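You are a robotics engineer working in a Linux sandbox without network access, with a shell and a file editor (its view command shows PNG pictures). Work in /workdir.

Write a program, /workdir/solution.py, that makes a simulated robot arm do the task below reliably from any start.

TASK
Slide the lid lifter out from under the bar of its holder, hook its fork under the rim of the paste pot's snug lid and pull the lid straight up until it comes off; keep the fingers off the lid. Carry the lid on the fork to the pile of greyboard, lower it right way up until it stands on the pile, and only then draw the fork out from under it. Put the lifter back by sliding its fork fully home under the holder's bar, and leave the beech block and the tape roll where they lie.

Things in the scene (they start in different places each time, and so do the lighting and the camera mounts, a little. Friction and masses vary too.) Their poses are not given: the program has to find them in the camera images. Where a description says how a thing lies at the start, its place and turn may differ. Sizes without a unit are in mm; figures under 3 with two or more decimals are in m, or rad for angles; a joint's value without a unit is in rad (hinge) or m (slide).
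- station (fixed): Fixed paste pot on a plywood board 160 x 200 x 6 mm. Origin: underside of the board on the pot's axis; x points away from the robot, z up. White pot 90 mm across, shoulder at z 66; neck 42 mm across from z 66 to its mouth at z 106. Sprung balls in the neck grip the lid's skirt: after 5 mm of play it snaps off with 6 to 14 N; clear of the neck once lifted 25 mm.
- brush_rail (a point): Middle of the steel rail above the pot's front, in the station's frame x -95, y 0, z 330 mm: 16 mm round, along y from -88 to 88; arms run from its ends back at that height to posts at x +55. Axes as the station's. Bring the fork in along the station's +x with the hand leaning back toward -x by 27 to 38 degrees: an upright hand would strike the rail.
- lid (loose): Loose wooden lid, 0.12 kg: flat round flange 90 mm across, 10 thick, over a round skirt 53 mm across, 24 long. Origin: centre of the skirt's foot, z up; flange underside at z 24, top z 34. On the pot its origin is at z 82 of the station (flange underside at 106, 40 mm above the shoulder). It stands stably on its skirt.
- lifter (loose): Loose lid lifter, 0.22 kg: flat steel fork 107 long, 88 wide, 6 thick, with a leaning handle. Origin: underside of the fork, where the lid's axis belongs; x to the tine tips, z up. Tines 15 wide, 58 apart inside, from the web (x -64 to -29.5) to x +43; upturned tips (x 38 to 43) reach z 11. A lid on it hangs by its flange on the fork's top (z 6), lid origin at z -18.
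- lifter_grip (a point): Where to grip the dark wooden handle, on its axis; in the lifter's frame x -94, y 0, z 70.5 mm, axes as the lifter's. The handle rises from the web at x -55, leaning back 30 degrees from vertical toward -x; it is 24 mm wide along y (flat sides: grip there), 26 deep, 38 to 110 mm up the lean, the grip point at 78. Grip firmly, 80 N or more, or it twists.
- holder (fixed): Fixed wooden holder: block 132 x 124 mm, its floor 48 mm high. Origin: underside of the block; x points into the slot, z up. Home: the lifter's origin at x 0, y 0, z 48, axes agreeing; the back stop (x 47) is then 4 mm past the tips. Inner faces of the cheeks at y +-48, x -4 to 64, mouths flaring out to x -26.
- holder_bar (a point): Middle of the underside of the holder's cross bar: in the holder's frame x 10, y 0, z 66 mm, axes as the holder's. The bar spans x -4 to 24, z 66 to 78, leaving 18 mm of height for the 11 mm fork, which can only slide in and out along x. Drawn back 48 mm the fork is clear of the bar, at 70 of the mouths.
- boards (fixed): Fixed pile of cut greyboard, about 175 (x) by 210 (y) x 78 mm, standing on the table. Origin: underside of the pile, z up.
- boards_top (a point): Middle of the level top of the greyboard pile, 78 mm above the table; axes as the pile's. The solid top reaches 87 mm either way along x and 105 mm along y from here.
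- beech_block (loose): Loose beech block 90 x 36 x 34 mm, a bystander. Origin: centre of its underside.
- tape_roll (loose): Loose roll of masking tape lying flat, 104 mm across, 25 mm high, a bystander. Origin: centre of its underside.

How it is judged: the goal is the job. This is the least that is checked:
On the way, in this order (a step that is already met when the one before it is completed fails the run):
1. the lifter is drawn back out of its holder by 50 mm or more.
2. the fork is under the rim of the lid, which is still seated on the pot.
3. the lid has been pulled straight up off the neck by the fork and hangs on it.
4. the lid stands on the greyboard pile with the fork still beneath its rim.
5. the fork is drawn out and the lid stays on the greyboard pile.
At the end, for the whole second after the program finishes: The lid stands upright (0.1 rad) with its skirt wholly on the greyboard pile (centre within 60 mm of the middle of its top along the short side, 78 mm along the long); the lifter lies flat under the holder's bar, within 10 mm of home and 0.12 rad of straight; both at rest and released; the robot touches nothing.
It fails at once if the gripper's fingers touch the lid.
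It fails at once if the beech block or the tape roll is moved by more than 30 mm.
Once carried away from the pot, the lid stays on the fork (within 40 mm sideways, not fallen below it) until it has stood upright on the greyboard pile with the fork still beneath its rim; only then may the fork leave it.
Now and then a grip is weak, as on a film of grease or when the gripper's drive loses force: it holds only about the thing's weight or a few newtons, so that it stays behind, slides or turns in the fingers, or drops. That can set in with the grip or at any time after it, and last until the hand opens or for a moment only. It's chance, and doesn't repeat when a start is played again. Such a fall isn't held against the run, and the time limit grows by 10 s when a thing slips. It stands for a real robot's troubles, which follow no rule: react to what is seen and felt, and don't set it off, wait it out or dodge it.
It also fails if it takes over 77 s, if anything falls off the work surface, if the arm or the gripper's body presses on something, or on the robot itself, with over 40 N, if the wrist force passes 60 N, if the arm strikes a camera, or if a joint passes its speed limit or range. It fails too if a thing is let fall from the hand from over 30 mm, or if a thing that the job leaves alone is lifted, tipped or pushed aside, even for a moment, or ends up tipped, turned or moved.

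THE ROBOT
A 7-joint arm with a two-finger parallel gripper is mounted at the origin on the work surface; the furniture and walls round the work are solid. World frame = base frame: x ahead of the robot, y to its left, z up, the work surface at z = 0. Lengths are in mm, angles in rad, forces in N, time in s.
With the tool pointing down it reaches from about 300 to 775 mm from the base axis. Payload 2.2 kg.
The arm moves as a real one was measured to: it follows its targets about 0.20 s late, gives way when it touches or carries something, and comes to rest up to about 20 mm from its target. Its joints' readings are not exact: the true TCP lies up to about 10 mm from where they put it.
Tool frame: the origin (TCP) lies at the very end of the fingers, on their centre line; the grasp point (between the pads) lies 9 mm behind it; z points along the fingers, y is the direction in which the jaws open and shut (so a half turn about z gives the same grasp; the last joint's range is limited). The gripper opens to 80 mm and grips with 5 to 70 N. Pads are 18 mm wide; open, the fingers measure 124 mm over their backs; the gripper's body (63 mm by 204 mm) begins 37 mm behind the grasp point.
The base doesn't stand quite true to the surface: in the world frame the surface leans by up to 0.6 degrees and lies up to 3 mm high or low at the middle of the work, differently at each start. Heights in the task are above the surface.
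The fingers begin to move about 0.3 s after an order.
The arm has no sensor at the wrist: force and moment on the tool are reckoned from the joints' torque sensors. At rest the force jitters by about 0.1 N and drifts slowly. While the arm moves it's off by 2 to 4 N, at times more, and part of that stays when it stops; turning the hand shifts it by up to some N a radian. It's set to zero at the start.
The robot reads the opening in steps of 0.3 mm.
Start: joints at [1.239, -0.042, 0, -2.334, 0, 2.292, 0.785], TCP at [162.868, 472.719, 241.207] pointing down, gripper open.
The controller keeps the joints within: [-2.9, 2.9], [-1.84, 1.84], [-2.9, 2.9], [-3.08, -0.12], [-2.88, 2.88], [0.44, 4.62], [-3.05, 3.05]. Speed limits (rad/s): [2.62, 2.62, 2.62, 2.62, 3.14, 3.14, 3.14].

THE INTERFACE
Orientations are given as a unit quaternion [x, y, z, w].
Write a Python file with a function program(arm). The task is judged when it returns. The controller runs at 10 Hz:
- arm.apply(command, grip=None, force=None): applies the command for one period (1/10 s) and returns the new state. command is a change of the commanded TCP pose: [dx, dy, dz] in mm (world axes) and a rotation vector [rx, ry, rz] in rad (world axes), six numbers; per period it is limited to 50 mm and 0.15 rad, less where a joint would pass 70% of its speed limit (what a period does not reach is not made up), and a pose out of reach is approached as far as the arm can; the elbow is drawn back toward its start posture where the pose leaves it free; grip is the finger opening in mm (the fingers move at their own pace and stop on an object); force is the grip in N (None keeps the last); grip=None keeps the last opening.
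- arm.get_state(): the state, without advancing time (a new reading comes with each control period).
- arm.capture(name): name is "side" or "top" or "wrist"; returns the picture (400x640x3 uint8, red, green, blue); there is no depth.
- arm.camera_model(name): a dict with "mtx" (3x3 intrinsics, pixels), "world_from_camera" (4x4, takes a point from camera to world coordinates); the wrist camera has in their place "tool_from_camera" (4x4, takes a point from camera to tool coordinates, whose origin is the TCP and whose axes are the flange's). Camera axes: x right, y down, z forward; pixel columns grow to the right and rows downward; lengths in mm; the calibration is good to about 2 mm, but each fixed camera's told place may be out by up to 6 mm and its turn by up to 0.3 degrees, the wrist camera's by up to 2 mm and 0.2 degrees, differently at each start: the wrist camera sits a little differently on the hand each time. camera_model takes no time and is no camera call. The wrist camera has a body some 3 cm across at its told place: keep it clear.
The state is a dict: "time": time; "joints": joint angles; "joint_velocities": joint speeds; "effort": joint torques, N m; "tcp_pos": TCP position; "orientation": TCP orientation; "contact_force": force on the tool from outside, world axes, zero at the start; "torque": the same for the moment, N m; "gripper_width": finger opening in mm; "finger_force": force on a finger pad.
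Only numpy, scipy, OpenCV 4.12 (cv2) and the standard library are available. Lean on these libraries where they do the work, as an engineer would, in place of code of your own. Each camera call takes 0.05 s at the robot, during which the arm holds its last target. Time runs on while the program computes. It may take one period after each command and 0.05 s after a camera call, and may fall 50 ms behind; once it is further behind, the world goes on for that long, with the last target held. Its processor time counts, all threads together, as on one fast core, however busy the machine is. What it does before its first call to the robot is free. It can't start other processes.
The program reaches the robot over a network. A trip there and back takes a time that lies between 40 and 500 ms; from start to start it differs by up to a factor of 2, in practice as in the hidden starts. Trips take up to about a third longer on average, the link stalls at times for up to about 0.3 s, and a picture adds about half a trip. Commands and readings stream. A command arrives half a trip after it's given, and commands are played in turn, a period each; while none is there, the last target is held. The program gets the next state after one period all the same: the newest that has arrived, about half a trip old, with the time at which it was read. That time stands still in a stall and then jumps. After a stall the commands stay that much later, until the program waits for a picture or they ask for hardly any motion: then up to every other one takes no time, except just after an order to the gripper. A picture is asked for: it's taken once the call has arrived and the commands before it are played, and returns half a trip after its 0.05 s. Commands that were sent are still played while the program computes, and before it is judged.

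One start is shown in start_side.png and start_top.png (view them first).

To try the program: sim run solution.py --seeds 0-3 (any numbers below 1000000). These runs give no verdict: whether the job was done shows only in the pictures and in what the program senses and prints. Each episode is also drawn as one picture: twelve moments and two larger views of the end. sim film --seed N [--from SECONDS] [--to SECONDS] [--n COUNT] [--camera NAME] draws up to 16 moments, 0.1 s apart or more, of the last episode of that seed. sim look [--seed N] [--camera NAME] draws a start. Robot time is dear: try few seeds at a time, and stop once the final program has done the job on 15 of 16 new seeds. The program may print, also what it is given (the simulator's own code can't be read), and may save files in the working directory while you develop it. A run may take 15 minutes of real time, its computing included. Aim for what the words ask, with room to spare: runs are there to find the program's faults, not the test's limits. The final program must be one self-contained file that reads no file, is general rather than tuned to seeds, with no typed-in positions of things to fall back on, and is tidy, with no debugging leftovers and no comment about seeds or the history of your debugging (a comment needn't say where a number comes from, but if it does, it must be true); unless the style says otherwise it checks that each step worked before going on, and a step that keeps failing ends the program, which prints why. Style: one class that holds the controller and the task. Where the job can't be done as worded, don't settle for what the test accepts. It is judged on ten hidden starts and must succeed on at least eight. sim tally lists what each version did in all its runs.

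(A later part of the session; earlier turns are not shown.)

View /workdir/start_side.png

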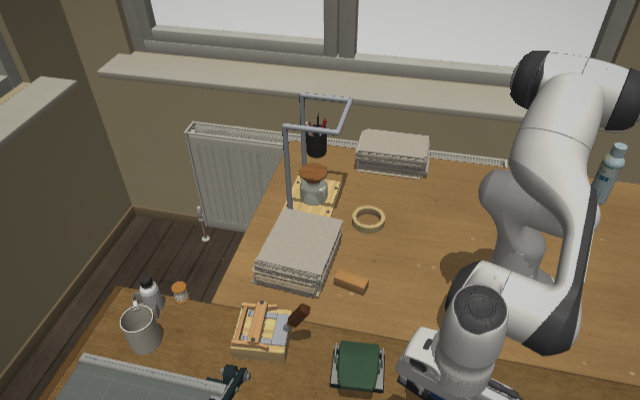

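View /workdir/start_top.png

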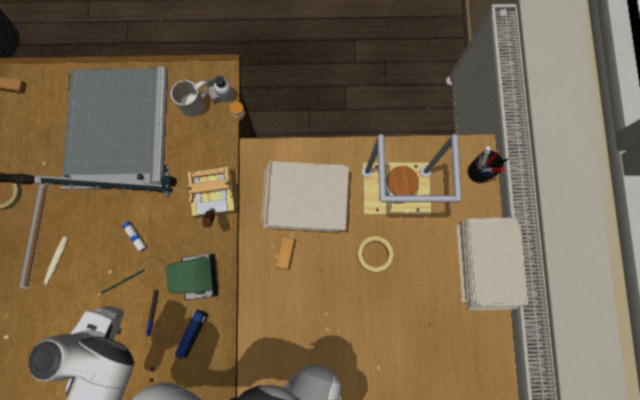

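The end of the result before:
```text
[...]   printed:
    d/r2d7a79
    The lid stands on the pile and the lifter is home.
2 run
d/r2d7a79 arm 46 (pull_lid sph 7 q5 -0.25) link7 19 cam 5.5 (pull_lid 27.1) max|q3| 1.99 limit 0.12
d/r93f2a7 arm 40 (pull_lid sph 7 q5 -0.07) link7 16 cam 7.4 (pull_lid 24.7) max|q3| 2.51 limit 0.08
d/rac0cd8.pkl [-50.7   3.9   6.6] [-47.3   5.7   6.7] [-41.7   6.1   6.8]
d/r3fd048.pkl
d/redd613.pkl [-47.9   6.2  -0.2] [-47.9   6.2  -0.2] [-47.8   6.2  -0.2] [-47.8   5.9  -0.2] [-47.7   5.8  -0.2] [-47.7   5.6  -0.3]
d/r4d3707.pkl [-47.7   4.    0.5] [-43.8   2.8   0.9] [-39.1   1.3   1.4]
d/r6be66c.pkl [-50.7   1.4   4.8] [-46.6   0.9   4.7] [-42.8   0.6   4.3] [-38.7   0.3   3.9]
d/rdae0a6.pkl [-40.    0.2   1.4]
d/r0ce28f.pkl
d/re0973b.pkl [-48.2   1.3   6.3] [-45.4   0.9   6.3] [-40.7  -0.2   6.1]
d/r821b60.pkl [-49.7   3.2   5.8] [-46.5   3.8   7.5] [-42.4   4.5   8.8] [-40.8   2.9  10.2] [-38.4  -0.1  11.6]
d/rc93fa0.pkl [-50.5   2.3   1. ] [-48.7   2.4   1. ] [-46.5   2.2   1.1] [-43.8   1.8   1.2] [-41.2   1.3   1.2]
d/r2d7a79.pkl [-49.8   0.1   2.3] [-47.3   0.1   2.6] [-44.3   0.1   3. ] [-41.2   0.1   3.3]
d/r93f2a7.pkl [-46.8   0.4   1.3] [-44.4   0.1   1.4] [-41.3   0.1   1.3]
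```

```bash
cd /workdir && md5sum solution.py && sim run solution.py --seeds 200-203; sim run solution.py --seeds 204-207
```

```text
d8102d2660dde997270931b7479335a6  solution.py
seed 200: ran (81.03 s, 3.04 s of it while the program computed)
  peaks (forces smoothed over 0.04 s; joint_speed as a share of its limit): {'wrist_N': 9.26, 'joint_speed': 0.68}
  printed:
    take_lid: the lifter has moved in the fingers; trying again.
    The lid stands on the pile and the lifter is home.
seed 201: ran (57.27 s, 2.29 s of it while the program computed)
  peaks (forces smoothed over 0.04 s; joint_speed as a share of its limit): {'wrist_N': 24.37, 'joint_speed': 0.63}
  printed:
    stow_lifter: the arm met something on its way; trying again.
    The lid stands on the pile and the lifter is home.
seed 202: ran (67.1 s, 4.5 s of it while the program computed)
  peaks (forces smoothed over 0.04 s; joint_speed as a share of its limit): {'wrist_N': 13.15, 'joint_speed': 0.67}
  printed:
    pick_up: the fingers do not hold the handle firmly; trying again.
    pick_up: the fingers do not hold the handle firmly; trying again.
    The lid stands on the pile and the lifter is home.
seed 203: ran (66.5 s, 2.59 s of it while the program computed)
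  peaks (forces smoothed over 0.04 s; joint_speed as a share of its limit): {'wrist_N': 12.83, 'joint_speed': 0.62}
  printed:
    take_lid: the grip is too weak to pull the lid with; trying again.
    The lid stands on the pile and the lifter is home.
seed 200 drawn, picture: /workdir/pics/film_41_200.png
seed 201 drawn, picture: /workdir/pics/film_41_201.png
seed 202 drawn, picture: /workdir/pics/film_41_202.png
seed 203 drawn, picture: /workdir/pics/film_41_203.png
4 run
seed 204: ran (60.78 s, 3.71 s of it while the program computed)
  peaks (forces smoothed over 0.04 s; joint_speed as a share of its limit): {'wrist_N': 10.3, 'joint_speed': 0.6}
  printed:
    The lid stands on the pile and the lifter is home.
seed 205: ran (61.03 s, 2.64 s of it while the program computed)
  peaks (forces smoothed over 0.04 s; joint_speed as a share of its limit): {'wrist_N': 9.03, 'joint_speed': 0.66}
  printed:
    The lid stands on the pile and the lifter is home.
seed 206: ran (57.65 s, 2.66 s of it while the program computed)
  peaks (forces smoothed over 0.04 s; joint_speed as a share of its limit): {'wrist_N': 10.39, 'joint_speed': 0.7}
  printed:
    The lid stands on the pile and the lifter is home.
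seed 207: ran (61.56 s, 3.13 s of it while the program computed)
  peaks (forces smoothed over 0.04 s; joint_speed as a share of its limit): {'wrist_N': 10.13, 'joint_speed': 0.69}
  printed:
    The lid stands on the pile and the lifter is home.
seed 204 drawn, picture: /workdir/pics/film_45_204.png
seed 205 drawn, picture: /workdir/pics/film_45_205.png
seed 206 drawn, picture: /workdir/pics/film_45_206.png
seed 207 drawn, picture: /workdir/pics/film_45_207.png
4 run
```

```bash
cd /workdir && cat > ends.py <<'E'
import sys,glob,cv2,numpy as np
o=[]
for s in sys.argv[1:]:
    im=cv2.imread(sorted(glob.glob('pics/film_*_%s.png'%s))[-1])[675:].copy();cv2.putText(im,s,(10,440),0,1,(255,255,255),2);o.append(cv2.resize(im,None,fx=.8,fy=.8,interpolation=cv2.INTER_AREA))
cv2.imwrite('a.png',np.vstack([np.hstack(o[i:i+2]) for i in range(0,len(o),2)]))
E
python3 ends.py 200 201 202 203 204 205 206 207; sim film --seed 201 --from 42 --to 54 --n 16 --camera wrist
```

View /workdir/a.png

View /workdir/pics/film_41_200.png

```text
picture: /workdir/pics/part_5_201.png
```

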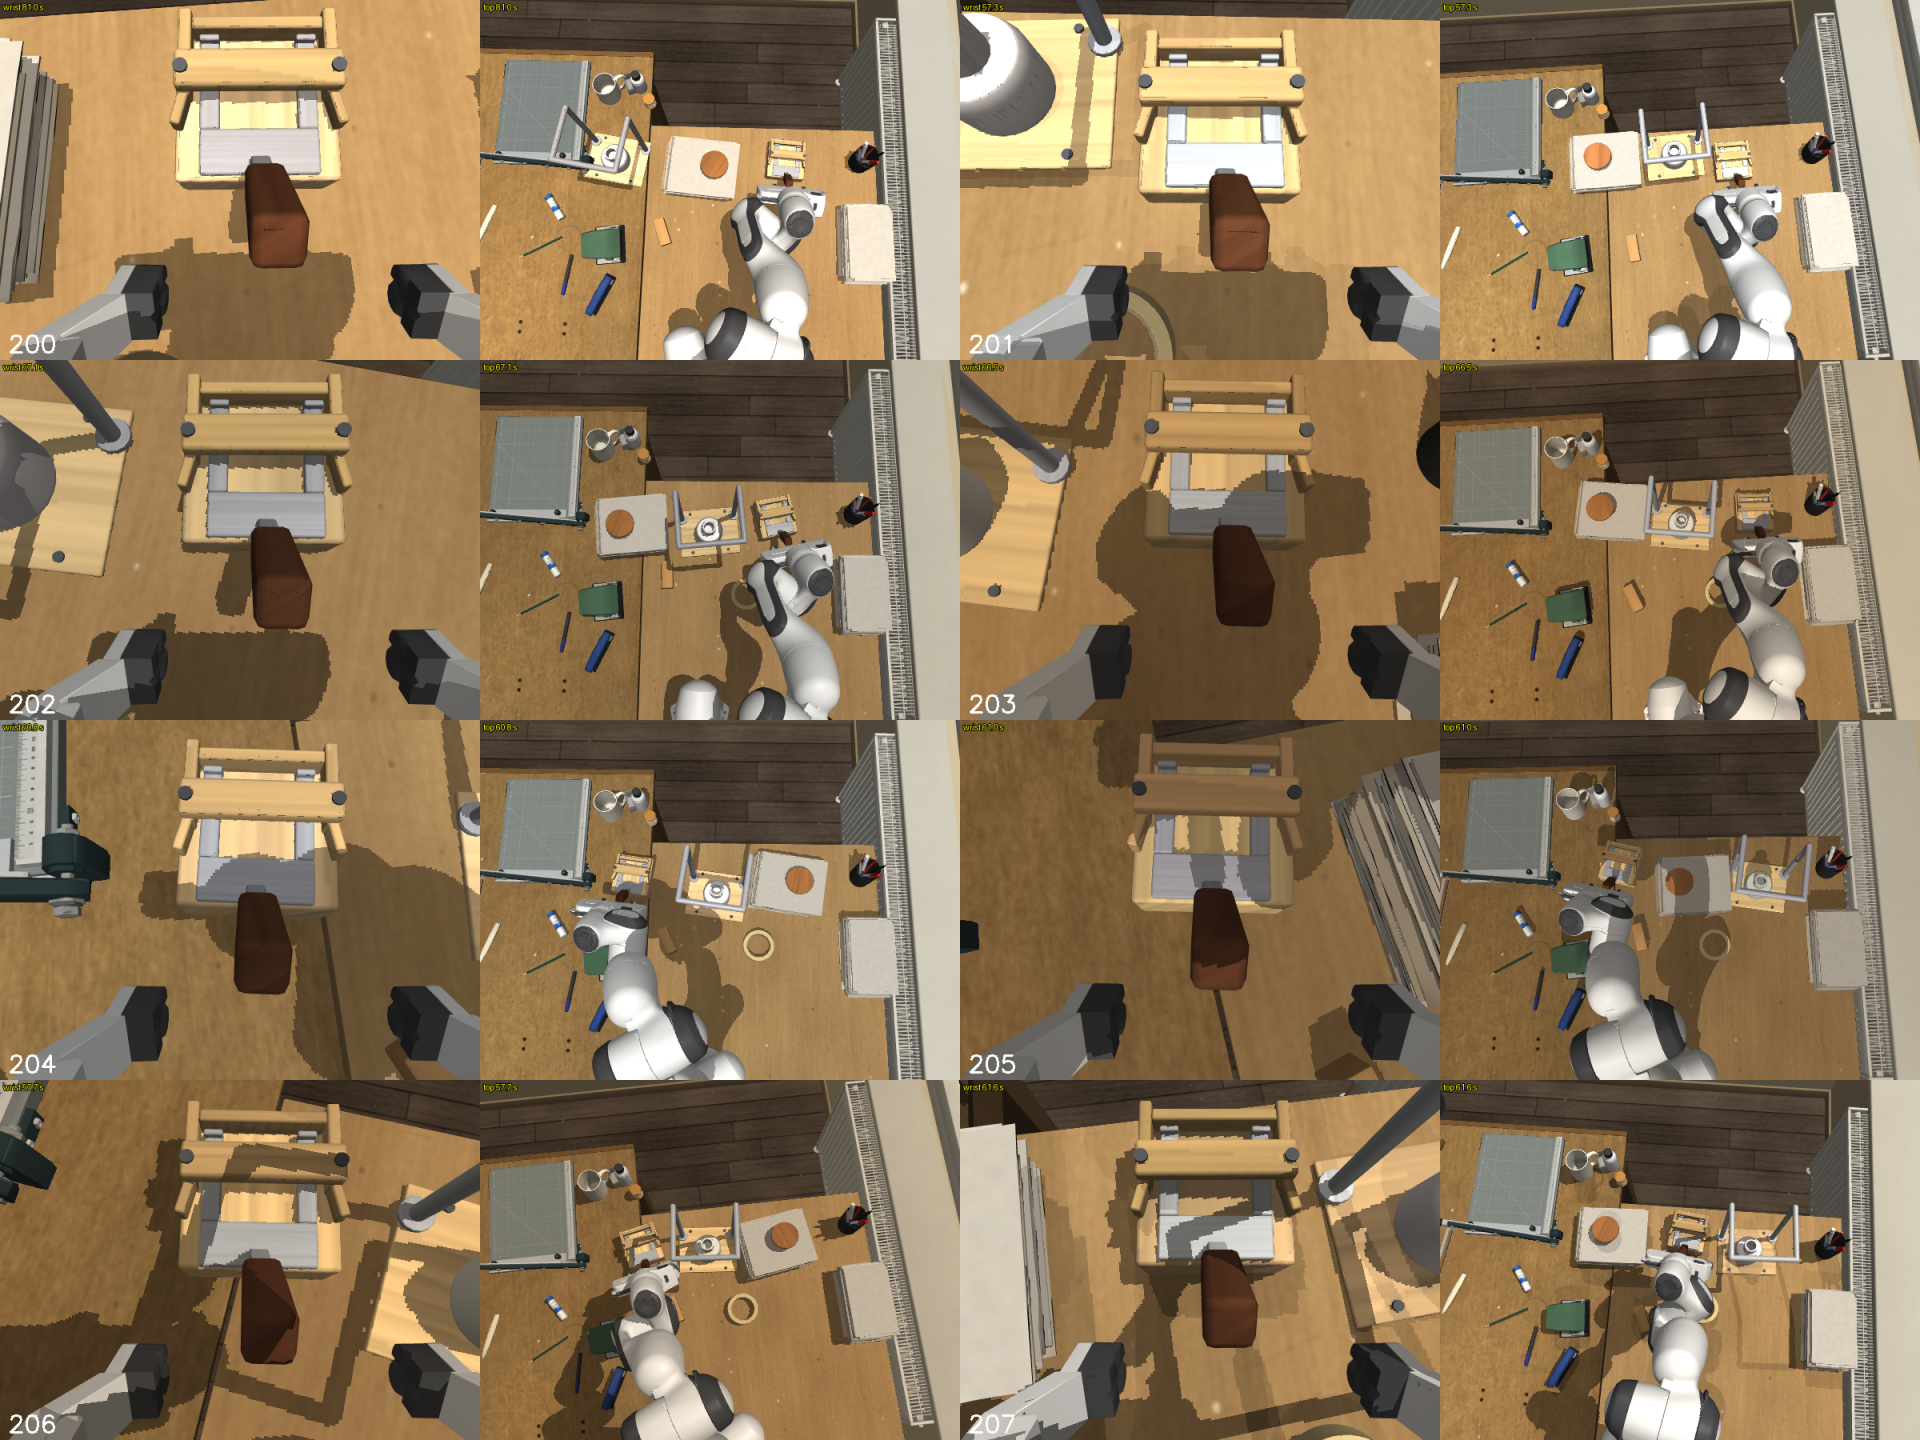

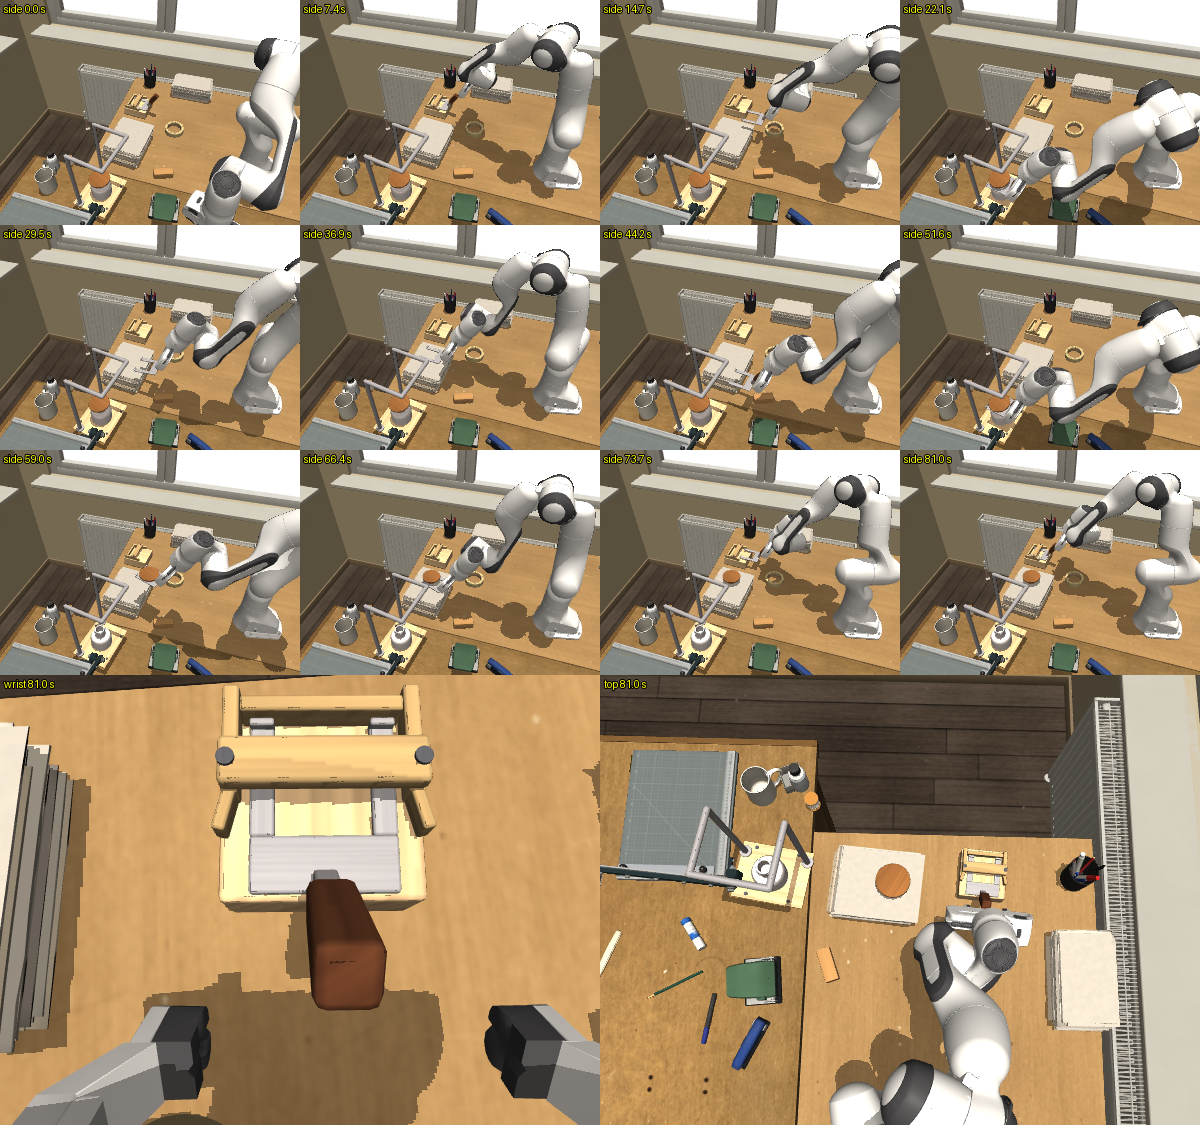

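View /workdir/pics/part_5_201.png

```bash
cd /workdir && sim run solution.py --seeds 208-211 | grep -v drawn; sim run solution.py --seeds 212-215 | grep -v drawn; python3 ends.py 208 209 210 211 212 213 214 215
```

View /workdir/a.png

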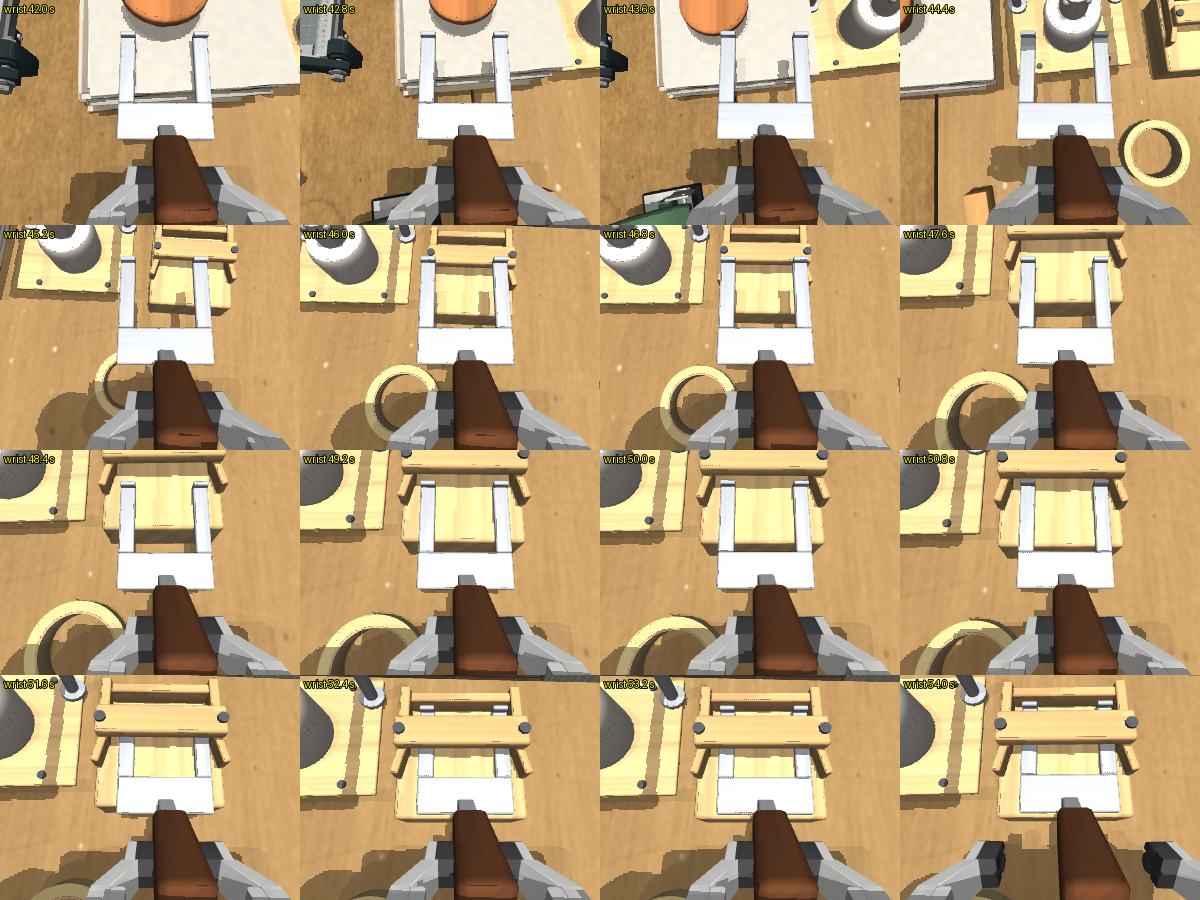

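```text
seed 208: ran (63.5 s, 2.83 s of it while the program computed)
  peaks (forces smoothed over 0.04 s; joint_speed as a share of its limit): {'wrist_N': 11.6, 'joint_speed': 0.68}
  printed:
    pick_up: the fingers do not hold the handle firmly; trying again.
    The lid stands on the pile and the lifter is home.
seed 209: ran (55.32 s, 1.97 s of it while the program computed)
  peaks (forces smoothed over 0.04 s; joint_speed as a share of its limit): {'wrist_N': 10.6, 'joint_speed': 0.7}
  printed:
    The lid stands on the pile and the lifter is home.
seed 210: ran (55.23 s, 2.09 s of it while the program computed)
  peaks (forces smoothed over 0.04 s; joint_speed as a share of its limit): {'wrist_N': 9.5, 'joint_speed': 0.64}
  printed:
    The lid stands on the pile and the lifter is home.
seed 211: ran (57.84 s, 1.73 s of it while the program computed)
  peaks (forces smoothed over 0.04 s; joint_speed as a share of its limit): {'wrist_N': 10.95, 'joint_speed': 0.63}
  printed:
    The lid stands on the pile and the lifter is home.
4 run
seed 212: ran (58.03 s, 2.36 s of it while the program computed)
  peaks (forces smoothed over 0.04 s; joint_speed as a share of its limit): {'wrist_N': 9.78, 'joint_speed': 0.63}
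  printed:
    The lid stands on the pile and the lifter is home.
seed 213: ran (60.1 s, 2.23 s of it while the program computed)
  peaks (forces smoothed over 0.04 s; joint_speed as a share of its limit): {'wrist_N': 10.19, 'joint_speed': 0.51}
  printed:
    pick_up: the fingers do not hold the handle firmly; trying again.
    The lid stands on the pile and the lifter is home.
seed 214: ran (55.07 s, 1.9 s of it while the program computed)
  peaks (forces smoothed over 0.04 s; joint_speed as a share of its limit): {'wrist_N': 11.12, 'joint_speed': 0.69}
  printed:
    The lid stands on the pile and the lifter is home.
seed 215: ran (52.73 s, 2.26 s of it while the program computed)
  peaks (forces smoothed over 0.04 s; joint_speed as a share of its limit): {'wrist_N': 10.28, 'joint_speed': 0.56}
  printed:
    The lid stands on the pile and the lifter is home.
4 run
```

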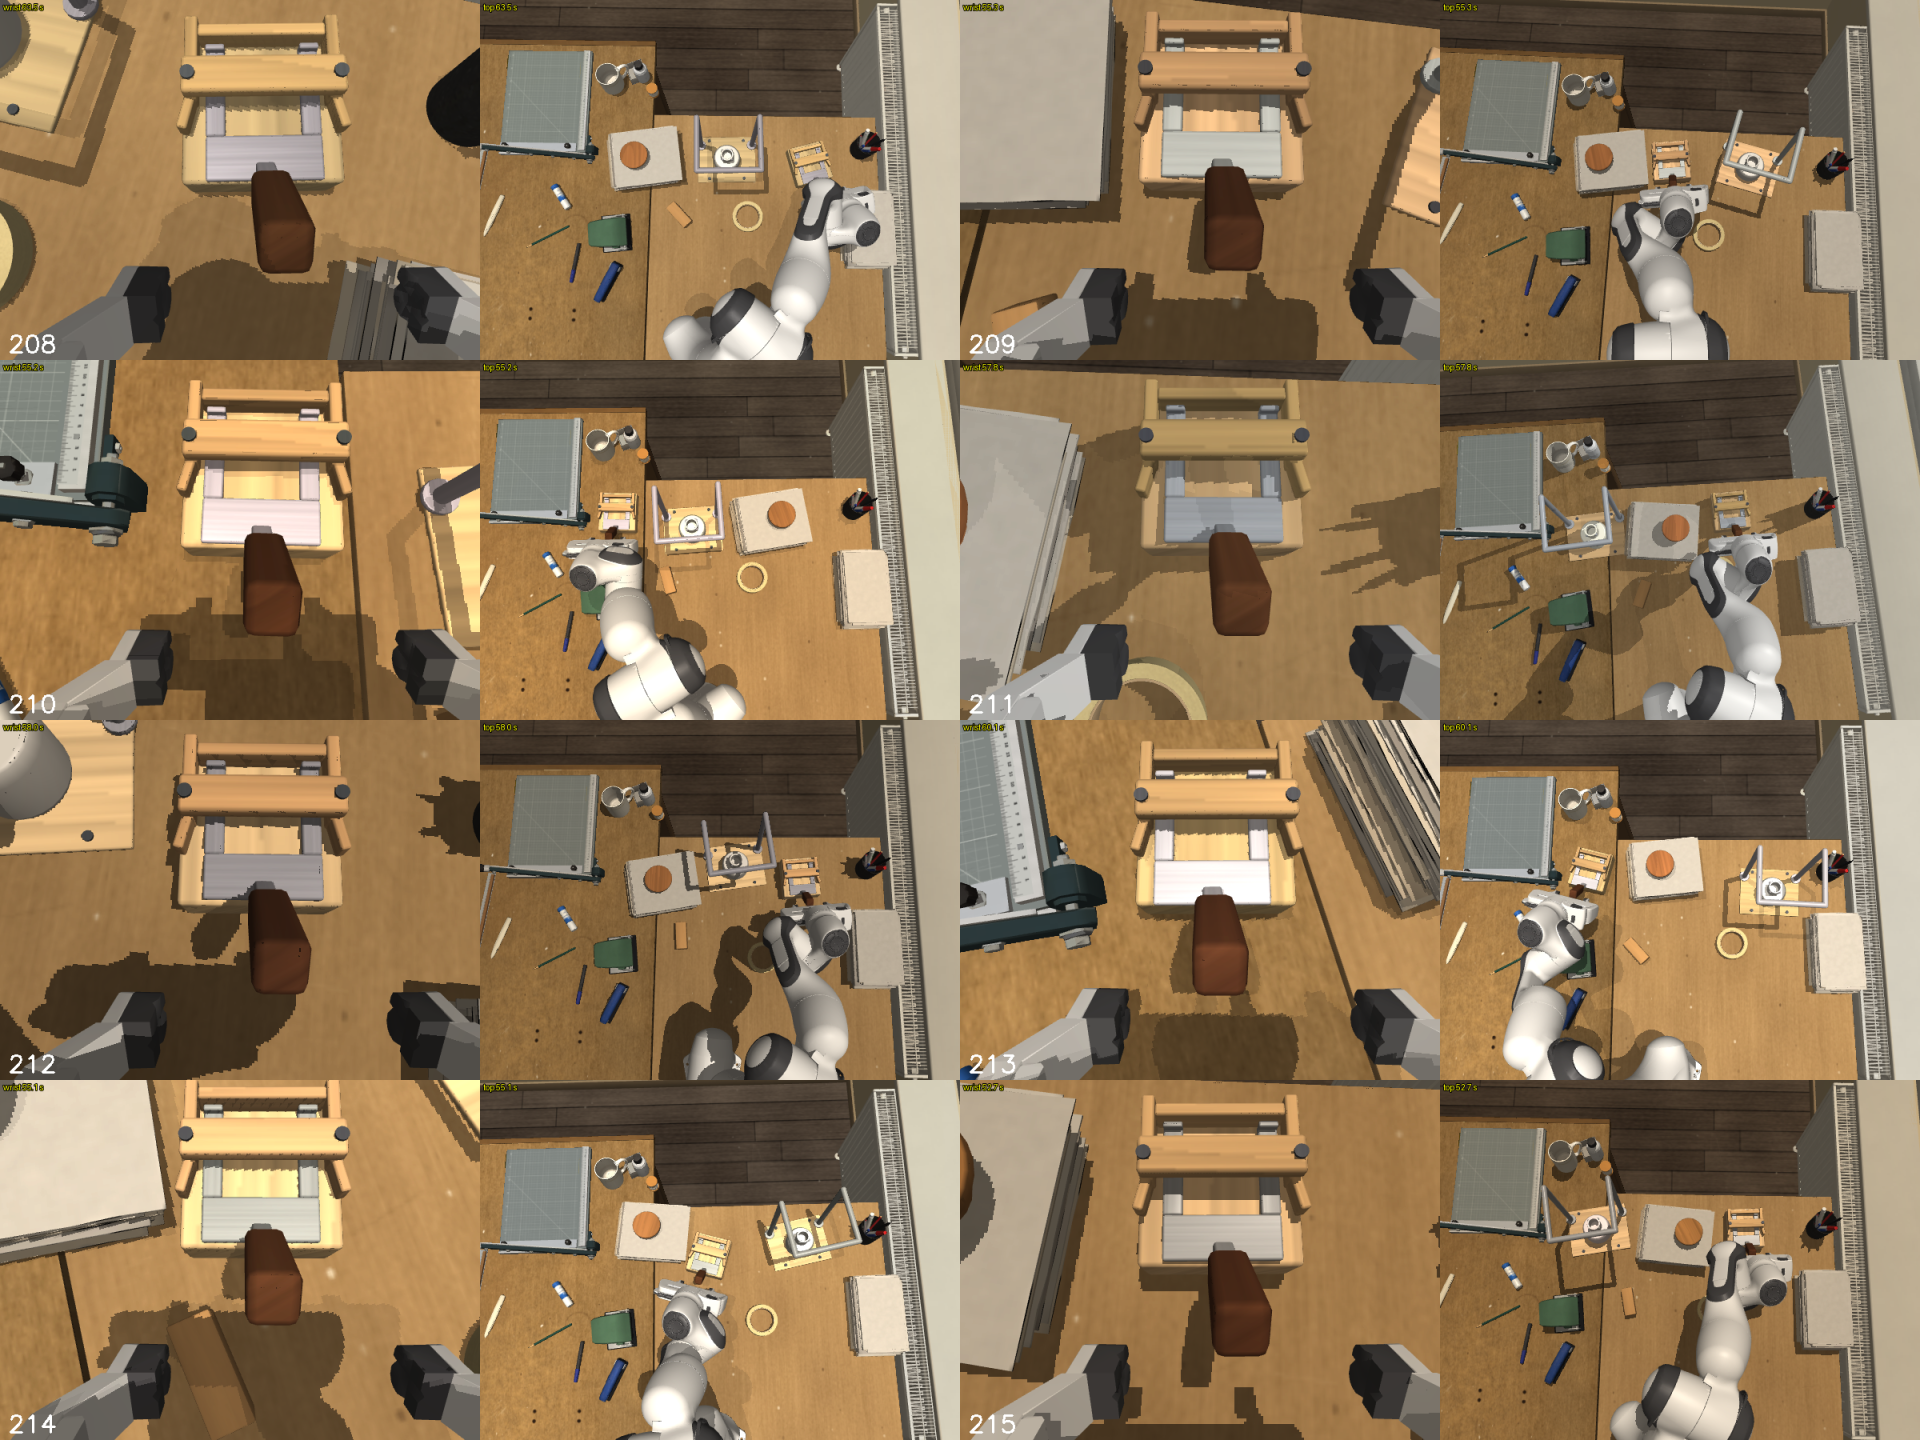

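```bash
cd /workdir && md5sum solution.py; sim tally | tail -14; awk 'length>120' solution.py; grep -n -i "seed\|debug\|open(" solution.py; wc -l solution.py
```

```text
d8102d2660dde997270931b7479335a6  solution.py
versions 1-10: 19 runs
version 11, dev.py: 1 runs, on seeds 10; peak wrist force 10 N, highest fall 2 mm, largest shift of a thing to be left alone 0 mm
version 12, dev.py: 1 runs, on seeds 11; peak wrist force 10 N, highest fall 1 mm, largest shift of a thing to be left alone 0 mm
version 13, dev.py: 1 runs, on seeds 10; peak wrist force 17 N, highest fall 2 mm, largest shift of a thing to be left alone 0 mm
version 14, dev.py: 1 runs, on seeds 12; peak wrist force 10 N, highest fall 1 mm, largest shift of a thing to be left alone 0 mm
version 15, dev.py: 1 runs, on seeds 13; peak wrist force 38 N, highest fall 1 mm, largest shift of a thing to be left alone 0 mm
version 16, dev.py: 3 runs, on seeds 13-15; peak wrist force 11 N, highest fall 1 mm, largest shift of a thing to be left alone 0 mm
version 17, dev.py: 2 runs, on seeds 14,16; peak wrist force 9 N, highest fall 63 mm, largest shift of a thing to be left alone 7 mm
version 18, dev.py: 1 runs, on seeds 17; peak wrist force 20 N, highest fall 1 mm, largest shift of a thing to be left alone 0 mm
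version 19, solution.py: 4 runs, on seeds 100-103; peak wrist force 11 N, highest fall 1 mm, largest shift of a thing to be left alone 0 mm
version 20, dev.py: 1 runs, on seeds 17; peak wrist force 11 N, highest fall 1 mm, largest shift of a thing to be left alone 0 mm
version 21, dev.py: 2 runs, on seeds 13,18; peak wrist force 11 N, highest fall 1 mm, largest shift of a thing to be left alone 0 mm
version 22, solution.py as it stands: 16 runs, on seeds 200-215; peak wrist force 24 N, highest fall 1 mm, largest shift of a thing to be left alone 0 mm
845 solution.py
```

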